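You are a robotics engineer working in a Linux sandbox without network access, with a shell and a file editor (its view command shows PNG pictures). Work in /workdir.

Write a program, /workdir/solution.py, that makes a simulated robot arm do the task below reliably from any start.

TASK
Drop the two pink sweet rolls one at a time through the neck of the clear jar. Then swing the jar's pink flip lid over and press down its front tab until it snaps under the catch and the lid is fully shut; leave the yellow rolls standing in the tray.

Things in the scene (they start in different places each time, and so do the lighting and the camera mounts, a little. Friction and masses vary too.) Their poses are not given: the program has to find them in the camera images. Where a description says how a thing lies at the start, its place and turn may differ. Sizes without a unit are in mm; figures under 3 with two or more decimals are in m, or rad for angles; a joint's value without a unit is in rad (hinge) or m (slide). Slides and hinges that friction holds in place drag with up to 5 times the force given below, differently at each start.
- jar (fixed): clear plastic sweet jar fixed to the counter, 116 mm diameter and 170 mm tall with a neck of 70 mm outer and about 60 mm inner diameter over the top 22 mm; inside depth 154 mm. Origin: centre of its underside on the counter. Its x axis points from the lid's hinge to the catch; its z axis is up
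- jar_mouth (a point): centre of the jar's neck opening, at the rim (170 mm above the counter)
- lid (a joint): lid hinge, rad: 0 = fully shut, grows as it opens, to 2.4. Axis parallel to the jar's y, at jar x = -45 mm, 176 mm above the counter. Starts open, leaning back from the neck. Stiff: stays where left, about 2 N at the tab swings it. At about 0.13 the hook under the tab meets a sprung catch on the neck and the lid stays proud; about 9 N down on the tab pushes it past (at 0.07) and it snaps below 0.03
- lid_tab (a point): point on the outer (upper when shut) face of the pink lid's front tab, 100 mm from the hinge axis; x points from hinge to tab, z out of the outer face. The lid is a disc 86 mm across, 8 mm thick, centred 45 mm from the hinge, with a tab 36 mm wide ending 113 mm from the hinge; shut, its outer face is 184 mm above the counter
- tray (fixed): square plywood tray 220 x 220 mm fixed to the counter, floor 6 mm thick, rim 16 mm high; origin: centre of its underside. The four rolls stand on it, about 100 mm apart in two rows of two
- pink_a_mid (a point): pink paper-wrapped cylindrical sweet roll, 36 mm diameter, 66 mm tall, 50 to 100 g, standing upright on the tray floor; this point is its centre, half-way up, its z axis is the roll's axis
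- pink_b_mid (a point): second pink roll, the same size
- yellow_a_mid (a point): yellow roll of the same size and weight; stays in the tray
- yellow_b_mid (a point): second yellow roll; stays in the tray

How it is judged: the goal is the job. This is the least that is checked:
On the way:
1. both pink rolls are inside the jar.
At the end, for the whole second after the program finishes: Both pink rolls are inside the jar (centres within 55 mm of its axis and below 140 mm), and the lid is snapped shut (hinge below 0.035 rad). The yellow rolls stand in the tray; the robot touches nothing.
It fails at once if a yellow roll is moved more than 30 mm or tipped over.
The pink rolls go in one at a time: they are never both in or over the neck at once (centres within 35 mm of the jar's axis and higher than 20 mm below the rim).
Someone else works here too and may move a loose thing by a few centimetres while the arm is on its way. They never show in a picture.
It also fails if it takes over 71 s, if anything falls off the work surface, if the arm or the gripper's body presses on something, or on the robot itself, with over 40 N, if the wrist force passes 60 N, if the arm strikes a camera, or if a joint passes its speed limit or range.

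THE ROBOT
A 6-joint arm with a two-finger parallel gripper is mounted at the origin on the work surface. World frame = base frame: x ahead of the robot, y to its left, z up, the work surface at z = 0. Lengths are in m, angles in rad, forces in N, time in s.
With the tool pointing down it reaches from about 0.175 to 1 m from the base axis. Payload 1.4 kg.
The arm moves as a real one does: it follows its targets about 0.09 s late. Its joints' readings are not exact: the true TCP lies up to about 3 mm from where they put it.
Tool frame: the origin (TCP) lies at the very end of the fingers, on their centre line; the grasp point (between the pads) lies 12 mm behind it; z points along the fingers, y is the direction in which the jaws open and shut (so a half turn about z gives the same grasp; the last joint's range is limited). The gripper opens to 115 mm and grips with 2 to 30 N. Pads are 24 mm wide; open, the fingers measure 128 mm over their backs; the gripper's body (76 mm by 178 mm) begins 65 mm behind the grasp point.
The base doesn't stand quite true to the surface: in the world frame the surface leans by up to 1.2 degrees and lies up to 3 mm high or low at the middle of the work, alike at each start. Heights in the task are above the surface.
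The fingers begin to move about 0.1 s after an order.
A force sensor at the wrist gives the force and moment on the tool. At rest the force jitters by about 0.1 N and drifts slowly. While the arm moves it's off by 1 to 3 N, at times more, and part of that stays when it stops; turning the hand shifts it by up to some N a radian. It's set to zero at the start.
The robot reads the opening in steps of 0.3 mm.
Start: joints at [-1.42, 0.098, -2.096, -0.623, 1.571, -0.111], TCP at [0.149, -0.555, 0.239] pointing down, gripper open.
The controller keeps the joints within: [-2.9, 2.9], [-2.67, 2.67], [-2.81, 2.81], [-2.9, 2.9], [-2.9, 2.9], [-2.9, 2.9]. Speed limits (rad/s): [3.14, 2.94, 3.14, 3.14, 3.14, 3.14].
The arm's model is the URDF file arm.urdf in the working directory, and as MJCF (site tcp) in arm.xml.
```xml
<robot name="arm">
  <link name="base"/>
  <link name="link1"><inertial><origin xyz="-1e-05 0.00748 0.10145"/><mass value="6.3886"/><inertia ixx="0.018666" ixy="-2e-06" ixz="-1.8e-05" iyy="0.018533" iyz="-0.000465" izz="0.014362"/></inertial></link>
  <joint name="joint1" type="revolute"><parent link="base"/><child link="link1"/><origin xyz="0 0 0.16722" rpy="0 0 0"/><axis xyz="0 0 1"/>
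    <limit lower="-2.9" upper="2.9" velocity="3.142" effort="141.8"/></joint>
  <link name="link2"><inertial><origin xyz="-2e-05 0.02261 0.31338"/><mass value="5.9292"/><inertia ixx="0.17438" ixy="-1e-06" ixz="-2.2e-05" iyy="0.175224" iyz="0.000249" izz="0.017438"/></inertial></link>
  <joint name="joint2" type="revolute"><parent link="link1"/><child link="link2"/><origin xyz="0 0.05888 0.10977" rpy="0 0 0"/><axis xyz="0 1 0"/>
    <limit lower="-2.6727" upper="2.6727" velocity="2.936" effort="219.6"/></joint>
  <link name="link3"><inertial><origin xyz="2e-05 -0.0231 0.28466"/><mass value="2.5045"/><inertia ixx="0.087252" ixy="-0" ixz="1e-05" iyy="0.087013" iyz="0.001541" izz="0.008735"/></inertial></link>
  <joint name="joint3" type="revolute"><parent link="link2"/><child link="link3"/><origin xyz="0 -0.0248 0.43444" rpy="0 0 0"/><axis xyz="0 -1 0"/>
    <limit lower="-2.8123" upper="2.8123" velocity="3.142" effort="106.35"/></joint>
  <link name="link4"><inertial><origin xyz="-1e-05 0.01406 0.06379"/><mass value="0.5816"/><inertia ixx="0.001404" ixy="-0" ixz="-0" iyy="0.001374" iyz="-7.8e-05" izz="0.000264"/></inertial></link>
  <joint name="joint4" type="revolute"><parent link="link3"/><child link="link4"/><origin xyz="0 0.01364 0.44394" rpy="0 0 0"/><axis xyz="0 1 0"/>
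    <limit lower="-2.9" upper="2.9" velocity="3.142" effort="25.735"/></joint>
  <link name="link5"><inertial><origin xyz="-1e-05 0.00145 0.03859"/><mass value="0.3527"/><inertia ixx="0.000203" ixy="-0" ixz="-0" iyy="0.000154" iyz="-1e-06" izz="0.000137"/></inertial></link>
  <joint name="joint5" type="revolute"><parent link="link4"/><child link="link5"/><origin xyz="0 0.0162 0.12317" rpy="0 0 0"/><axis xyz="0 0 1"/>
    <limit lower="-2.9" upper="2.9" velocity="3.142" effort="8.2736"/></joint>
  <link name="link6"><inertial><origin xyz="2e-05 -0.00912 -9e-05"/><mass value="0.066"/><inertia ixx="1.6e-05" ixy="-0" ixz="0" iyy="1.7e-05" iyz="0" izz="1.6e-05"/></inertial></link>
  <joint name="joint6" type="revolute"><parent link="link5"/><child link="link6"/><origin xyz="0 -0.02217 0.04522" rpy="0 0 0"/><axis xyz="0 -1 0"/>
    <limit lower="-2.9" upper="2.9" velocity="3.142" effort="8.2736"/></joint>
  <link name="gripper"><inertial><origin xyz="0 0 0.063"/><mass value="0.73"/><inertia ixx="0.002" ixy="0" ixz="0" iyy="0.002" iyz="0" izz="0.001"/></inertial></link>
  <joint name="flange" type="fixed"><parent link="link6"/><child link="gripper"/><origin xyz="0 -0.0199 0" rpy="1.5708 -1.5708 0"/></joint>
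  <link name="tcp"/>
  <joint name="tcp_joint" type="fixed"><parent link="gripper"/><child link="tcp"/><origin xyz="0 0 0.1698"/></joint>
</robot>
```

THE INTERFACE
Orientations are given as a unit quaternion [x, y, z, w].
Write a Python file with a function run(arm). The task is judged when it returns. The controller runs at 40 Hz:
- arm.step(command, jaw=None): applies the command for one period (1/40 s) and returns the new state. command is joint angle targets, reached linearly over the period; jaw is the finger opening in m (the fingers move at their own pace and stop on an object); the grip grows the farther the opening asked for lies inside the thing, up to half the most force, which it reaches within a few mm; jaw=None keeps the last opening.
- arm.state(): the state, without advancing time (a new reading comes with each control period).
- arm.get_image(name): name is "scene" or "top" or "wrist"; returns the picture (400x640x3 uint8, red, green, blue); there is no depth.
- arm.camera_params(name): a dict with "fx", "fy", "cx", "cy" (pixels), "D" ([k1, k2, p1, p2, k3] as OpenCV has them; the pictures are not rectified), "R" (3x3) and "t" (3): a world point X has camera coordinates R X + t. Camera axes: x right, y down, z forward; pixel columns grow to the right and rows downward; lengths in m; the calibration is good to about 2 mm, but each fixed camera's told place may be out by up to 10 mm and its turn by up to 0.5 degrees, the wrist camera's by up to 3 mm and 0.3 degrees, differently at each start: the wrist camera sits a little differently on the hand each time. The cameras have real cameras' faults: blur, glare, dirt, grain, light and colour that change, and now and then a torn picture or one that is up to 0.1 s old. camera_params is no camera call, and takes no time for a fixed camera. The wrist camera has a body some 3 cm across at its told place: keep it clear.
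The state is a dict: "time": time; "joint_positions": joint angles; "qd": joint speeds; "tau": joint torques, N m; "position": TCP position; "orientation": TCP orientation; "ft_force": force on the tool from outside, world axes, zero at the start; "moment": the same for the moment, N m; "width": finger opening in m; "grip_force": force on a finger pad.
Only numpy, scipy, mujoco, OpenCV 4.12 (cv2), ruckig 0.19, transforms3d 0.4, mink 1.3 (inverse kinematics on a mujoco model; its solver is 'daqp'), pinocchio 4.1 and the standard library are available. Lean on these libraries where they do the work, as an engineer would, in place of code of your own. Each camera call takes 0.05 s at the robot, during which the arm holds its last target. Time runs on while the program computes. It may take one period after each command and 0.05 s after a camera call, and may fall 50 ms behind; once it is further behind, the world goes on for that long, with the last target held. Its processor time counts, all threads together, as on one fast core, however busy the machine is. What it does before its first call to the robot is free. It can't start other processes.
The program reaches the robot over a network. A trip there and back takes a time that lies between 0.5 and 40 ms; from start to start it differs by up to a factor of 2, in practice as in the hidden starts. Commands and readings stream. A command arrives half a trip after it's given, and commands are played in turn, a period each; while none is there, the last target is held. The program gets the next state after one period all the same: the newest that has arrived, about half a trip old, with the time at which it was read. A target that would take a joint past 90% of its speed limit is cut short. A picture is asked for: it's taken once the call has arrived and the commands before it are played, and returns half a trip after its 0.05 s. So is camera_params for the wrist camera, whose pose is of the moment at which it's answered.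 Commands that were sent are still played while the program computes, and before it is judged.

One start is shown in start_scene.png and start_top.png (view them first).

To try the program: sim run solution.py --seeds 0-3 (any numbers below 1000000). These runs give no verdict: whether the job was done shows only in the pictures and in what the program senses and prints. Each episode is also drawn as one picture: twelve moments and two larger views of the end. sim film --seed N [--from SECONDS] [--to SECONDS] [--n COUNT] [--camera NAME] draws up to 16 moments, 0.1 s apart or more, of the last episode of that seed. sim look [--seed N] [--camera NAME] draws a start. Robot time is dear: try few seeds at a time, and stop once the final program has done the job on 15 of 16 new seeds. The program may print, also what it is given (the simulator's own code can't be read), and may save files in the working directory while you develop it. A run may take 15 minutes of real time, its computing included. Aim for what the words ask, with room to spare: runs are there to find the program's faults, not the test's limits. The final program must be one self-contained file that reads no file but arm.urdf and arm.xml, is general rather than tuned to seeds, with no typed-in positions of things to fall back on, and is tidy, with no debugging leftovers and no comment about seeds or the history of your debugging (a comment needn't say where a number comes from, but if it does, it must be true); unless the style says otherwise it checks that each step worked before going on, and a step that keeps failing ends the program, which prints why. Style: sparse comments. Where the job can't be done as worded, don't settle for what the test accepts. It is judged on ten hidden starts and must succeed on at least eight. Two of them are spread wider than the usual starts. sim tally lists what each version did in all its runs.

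View /workdir/start_scene.png

View /workdir/start_top.png

```bash
cd /workdir; ls -la; cat arm.xml; sim --help; nproc; python --version
```

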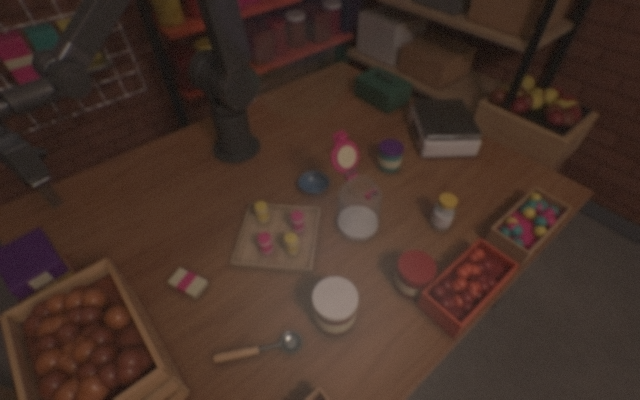

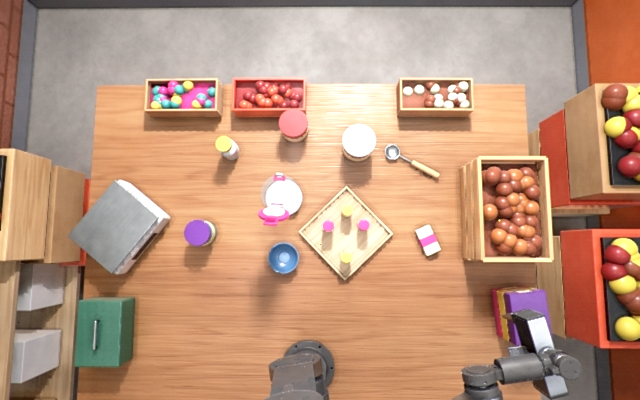

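```text
total 680
drwxr-xr-x  3 agent agent   4096 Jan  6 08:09 .
drwxr-xr-x 23 root  root    4096 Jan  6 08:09 ..
-rw-r--r--  1 agent agent   3050 Jan  1  1970 arm.urdf
-rw-r--r--  1 agent agent   2087 Jan  1  1970 arm.xml
drwxr-xr-x  2 agent agent   4096 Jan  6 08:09 pics
-rw-r--r--  1 agent agent 339193 Jan  1  1970 start_scene.png
-rw-r--r--  1 agent agent 334613 Jan  1  1970 start_top.png
<mujoco model="arm">
  <compiler angle="radian" eulerseq="XYZ"/>
  <worldbody>
    <body name="link1" pos="0 0 0.16722" euler="0 0 0">
      <joint name="joint1" axis="0 0 1" range="-2.9 2.9" armature="4.1"/>
      <inertial pos="-1e-05 0.00748 0.10145" mass="6.3886" fullinertia="0.018666 0.018533 0.014362 -2e-06 -1.8e-05 -0.000465"/>
      <body name="link2" pos="0 0.05888 0.10977" euler="0 0 0">
        <joint name="joint2" axis="0 1 0" range="-2.6727 2.6727" armature="10.9"/>
        <inertial pos="-2e-05 0.02261 0.31338" mass="5.9292" fullinertia="0.17438 0.175224 0.017438 -1e-06 -2.2e-05 0.000249"/>
        <body name="link3" pos="0 -0.0248 0.43444" euler="0 0 0">
          <joint name="joint3" axis="0 -1 0" range="-2.8123 2.8123" armature="3.72"/>
          <inertial pos="2e-05 -0.0231 0.28466" mass="2.5045" fullinertia="0.087252 0.087013 0.008735 -0 1e-05 0.001541"/>
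          <body name="link4" pos="0 0.01364 0.44394" euler="0 0 0">
            <joint name="joint4" axis="0 1 0" range="-2.9 2.9" armature="0.237"/>
            <inertial pos="-1e-05 0.01406 0.06379" mass="0.5816" fullinertia="0.001404 0.001374 0.000264 -0 -0 -7.8e-05"/>
            <body name="link5" pos="0 0.0162 0.12317" euler="0 0 0">
              <joint name="joint5" axis="0 0 1" range="-2.9 2.9" armature="0.0234"/>
              <inertial pos="-1e-05 0.00145 0.03859" mass="0.3527" fullinertia="0.000203 0.000154 0.000137 -0 -0 -1e-06"/>
              <body name="link6" pos="0 -0.02217 0.04522" euler="0 0 0">
                <joint name="joint6" axis="0 -1 0" range="-2.9 2.9" armature="0.0195"/>
                <inertial pos="2e-05 -0.00912 -9e-05" mass="0.066" fullinertia="1.6e-05 1.7e-05 1.6e-05 -0 0 0"/>
                <body name="gripper" pos="0 -0.0199 0" euler="1.5708 -1.5708 0">
                  <inertial pos="0 0 0.063" mass="0.73" diaginertia="0.002 0.002 0.001"/>
                  <site name="tcp" pos="0 0 0.1698"/>
                </body>
              </body>
            </body>
          </body>
        </body>
      </body>
    </body>
  </worldbody>
</mujoco>usage: sim [-h] {run,look,film,tally} ...

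positional arguments:
  {run,look,film,tally}

options:
  -h, --help            show this help message and exit
4
Python 3.13.15
```

```bash
cd /workdir; sim run -h; sim look -h; sim film -h; sim tally; ls pics; for s in 1 2 3; do sim look --seed $s; done; sim look --seed 1 --camera wrist
```

```text
usage: sim run [-h] [--seeds SEEDS] [--film] program

positional arguments:
  program

options:
  -h, --help     show this help message and exit
  --seeds SEEDS
  --film
usage: sim look [-h] [--seed SEED] [--camera CAMERA]

options:
  -h, --help       show this help message and exit
  --seed SEED
  --camera CAMERA
usage: sim film [-h] [--seed SEED] [--from START] [--to STOP] [--n N]
                [--camera CAMERA]

options:
  -h, --help       show this help message and exit
  --seed SEED
  --from START
  --to STOP
  --n N
  --camera CAMERA
no runs yet
picture: /workdir/pics/look_1.png
picture: /workdir/pics/look_2.png
picture: /workdir/pics/look_3.png
picture: /workdir/pics/look_4.png
```

View /workdir/pics/look_1.png

View /workdir/pics/look_2.png

View /workdir/pics/look_3.png

View /workdir/pics/look_4.png

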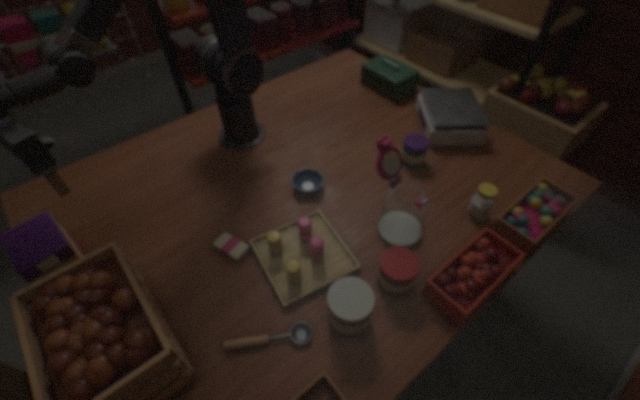

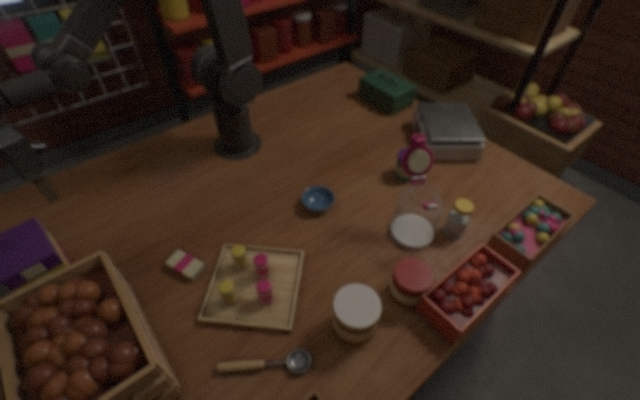

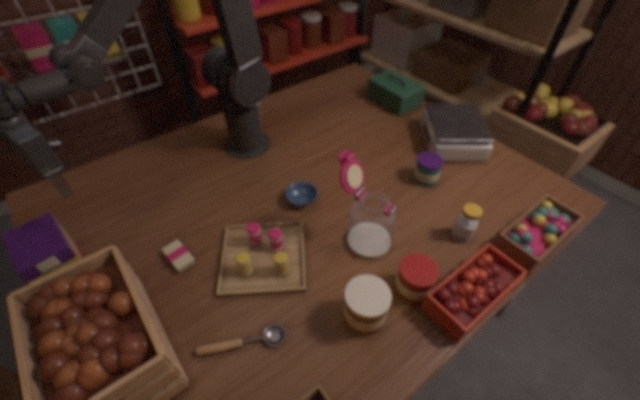

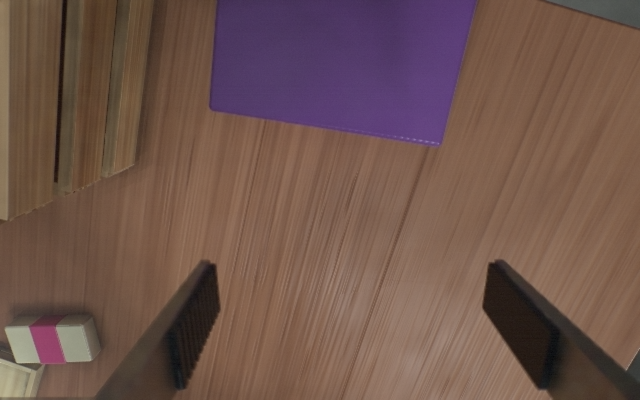

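```bash
cd /workdir; for s in 0 1 2 3 4 5 6 7 8 9 10 11; do sim look --seed $s --camera top; done; python -c "
import cv2,numpy as np
im=[cv2.resize(cv2.imread(f'pics/look_{i}.png')[90:310,170:490],None,fx=1.5,fy=1.5) for i in range(5,17)]
cv2.imwrite('m.png',np.vstack([np.hstack(im[i*3:i*3+3]) for i in range(4)]))"
```

View /workdir/m.png

```text
picture: /workdir/pics/look_5.png
picture: /workdir/pics/look_6.png
picture: /workdir/pics/look_7.png
picture: /workdir/pics/look_8.png
picture: /workdir/pics/look_9.png
picture: /workdir/pics/look_10.png
picture: /workdir/pics/look_11.png
picture: /workdir/pics/look_12.png
picture: /workdir/pics/look_13.png
picture: /workdir/pics/look_14.png
picture: /workdir/pics/look_15.png
picture: /workdir/pics/look_16.png
```

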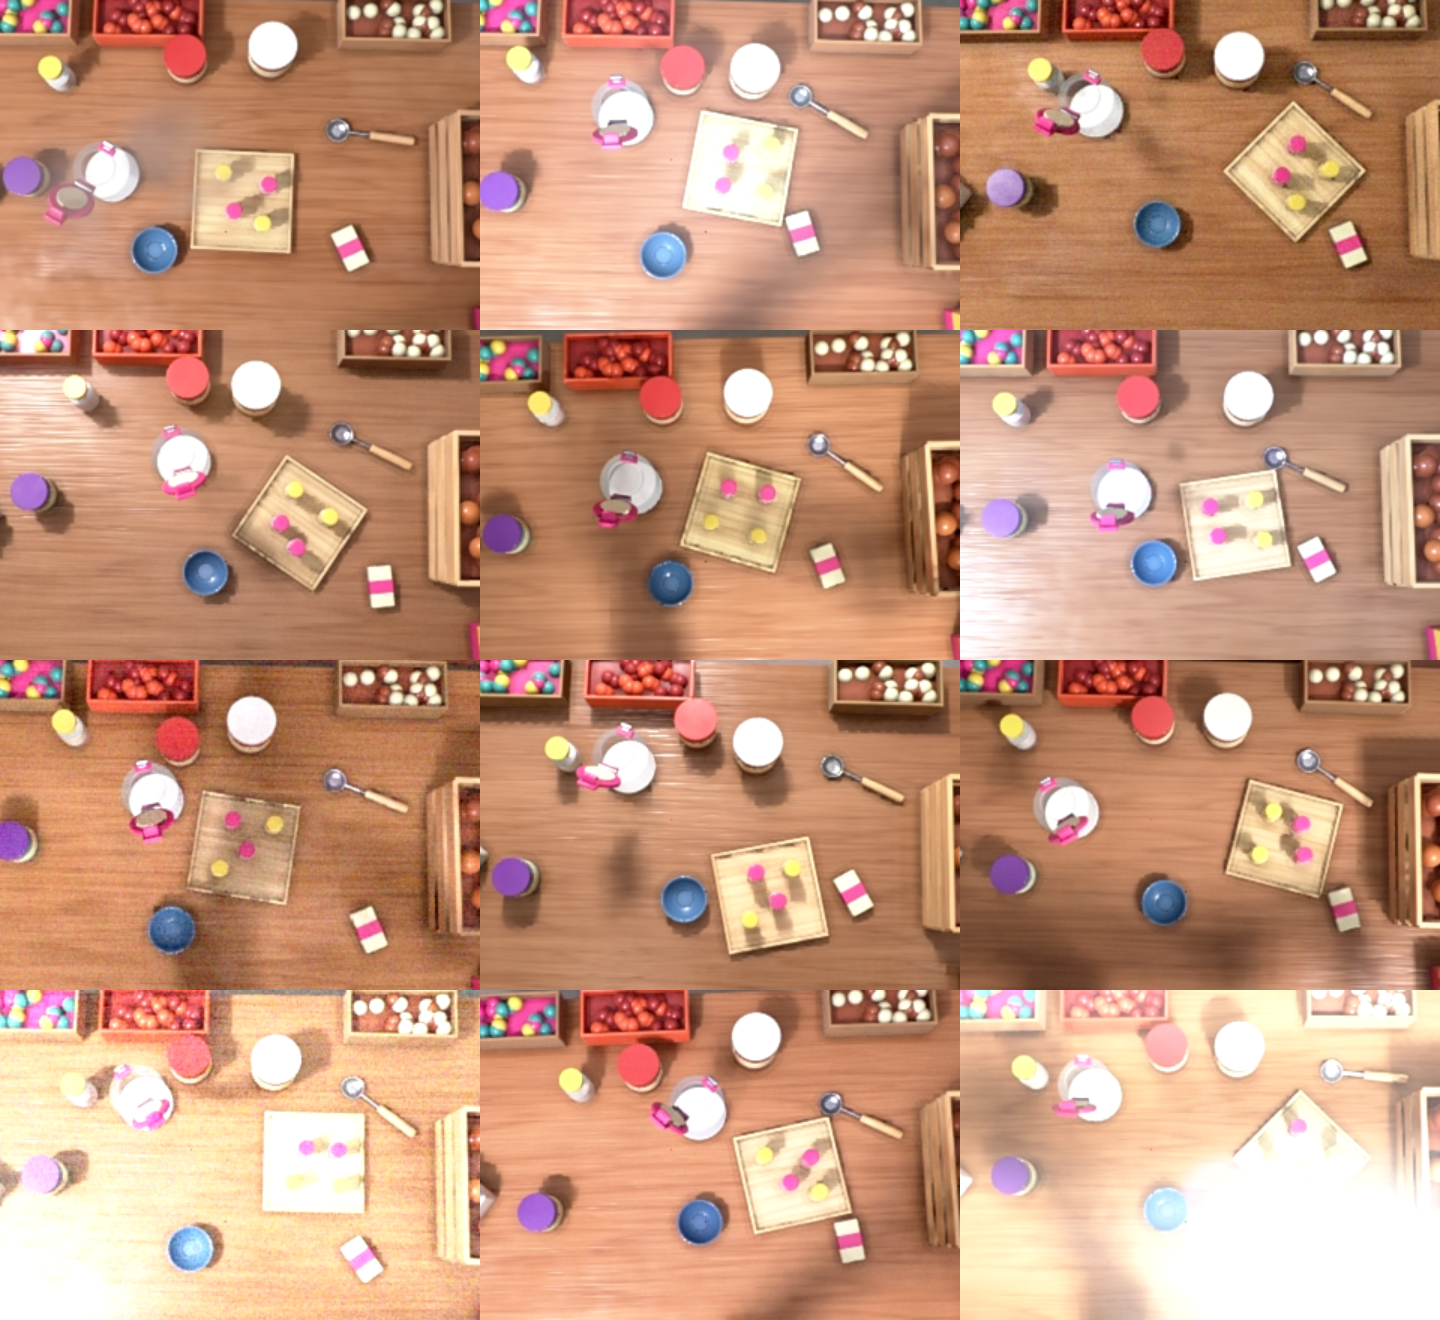

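```bash
cd /workdir; for s in 0 1 2 3 4 5 6 7 8 9 10 11 12 13 14 15; do sim look --seed $s --camera wrist; done >/dev/null; python -c "
import cv2,numpy as np
im=[cv2.resize(cv2.imread(f'pics/look_{i}.png'),None,fx=.6,fy=.6,interpolation=cv2.INTER_AREA) for i in range(17,33)]
cv2.imwrite('m.png',np.vstack([np.hstack(im[i*4:i*4+4]) for i in range(4)]))"
cat > probe.py <<'E'
import numpy as np
def run(arm):
    np.set_printoptions(precision=4,suppress=True)
    s=arm.state(); print(s)
    for c in ['scene','top','wrist']:
        p=arm.camera_params(c); print(c,p); R=np.array(p['R']);print('pos',-R.T@np.array(p['t']))
    from scipy.spatial.transform import Rotation as Ro
    Rt=Ro.from_quat(s['orientation']).as_matrix()
    print(Rt, Rt.T@R.T, Rt.T@(-R.T@np.array(p['t'])-s['position']))
E
sim run probe.py --seeds 0
```

View /workdir/m.png

```text
seed 0: ran (1.32 s)
  peaks (forces smoothed over 0.04 s; joint_speed as a share of its limit): {'wrist_N': 0.03, 'joint_speed': 0.0}
  printed:
    {'time': 0.0, 'joint_positions': array([-1.4204,  0.0986, -2.0957, -0.6224,  1.5708, -0.1114]), 'qd': array([ 0.0003, -0.0006, -0.0016, -0.0012, -0.0009, -0.    ]), 'tau': array([  0.1662, -17.5399,  15.2499,  -2.3325,  -0.0026,   0.0202]), 'position': array([ 0.1488, -0.5553,  0.2381]), 'orientation': array([ 0.7934, -0.6088, -0.0004, -0.0004]), 'ft_force': array([0., 0., 0.]), 'moment': array([-0.    , -0.0006,  0.0003]), 'grip_force': 0.0, 'width': 0.115178}
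    scene {'fx': 358.1666666666667, 'fy': 358.00000000000006, 'cx': 320.3333333333333, 'cy': 199.83333333333334, 'D': array([-0.028 ,  0.0185,  0.    ,  0.    ,  0.    ]), 'R': array([[ 0.6117,  0.7911,  0.0004],
           [ 0.5647, -0.4363, -0.7005],
           [-0.5541,  0.4287, -0.7136]]), 't': array([-0.2654, -0.2027,  1.3431])}
    pos [ 1.021  -0.4543  0.8165]
    top {'fx': 391.97, 'fy': 391.51, 'cx': 324.31, 'cy': 203.04, 'D': array([-0.0529,  0.0582,  0.0001,  0.0002, -0.0191]), 'R': array([[ 0.0082, -1.    ,  0.0008],
           [-0.9952, -0.0083, -0.0976],
           [ 0.0976, -0.    , -0.9952]]), 't': array([-0.0659,  0.5446,  1.2766])}
    pos [ 0.4179 -0.0614  1.3237]
    wrist {'fx': 392.17, 'fy': 391.62, 'cx': 323.92, 'cy': 203.78, 'D': array([-0.0523,  0.0581, -0.0001,  0.0014, -0.0194]), 'R': array([[-0.9659, -0.2588, -0.0009],
           [-0.2464,  0.9185,  0.3091],
           [-0.0792,  0.2988, -0.951 ]]), 't': array([0.0137, 0.5057, 0.5723])}
    pos [ 0.1831 -0.632   0.3879]
    [[ 0.2588 -0.9659 -0.0002]
     [-0.9659 -0.2588  0.0011]
     [-0.0011 -0.0001 -1.    ]] [[-0.     -0.9513 -0.3081]
     [ 1.      0.0002 -0.0008]
     [ 0.0008 -0.3081  0.9513]] [ 0.0828 -0.0133 -0.1499]
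1 run
```

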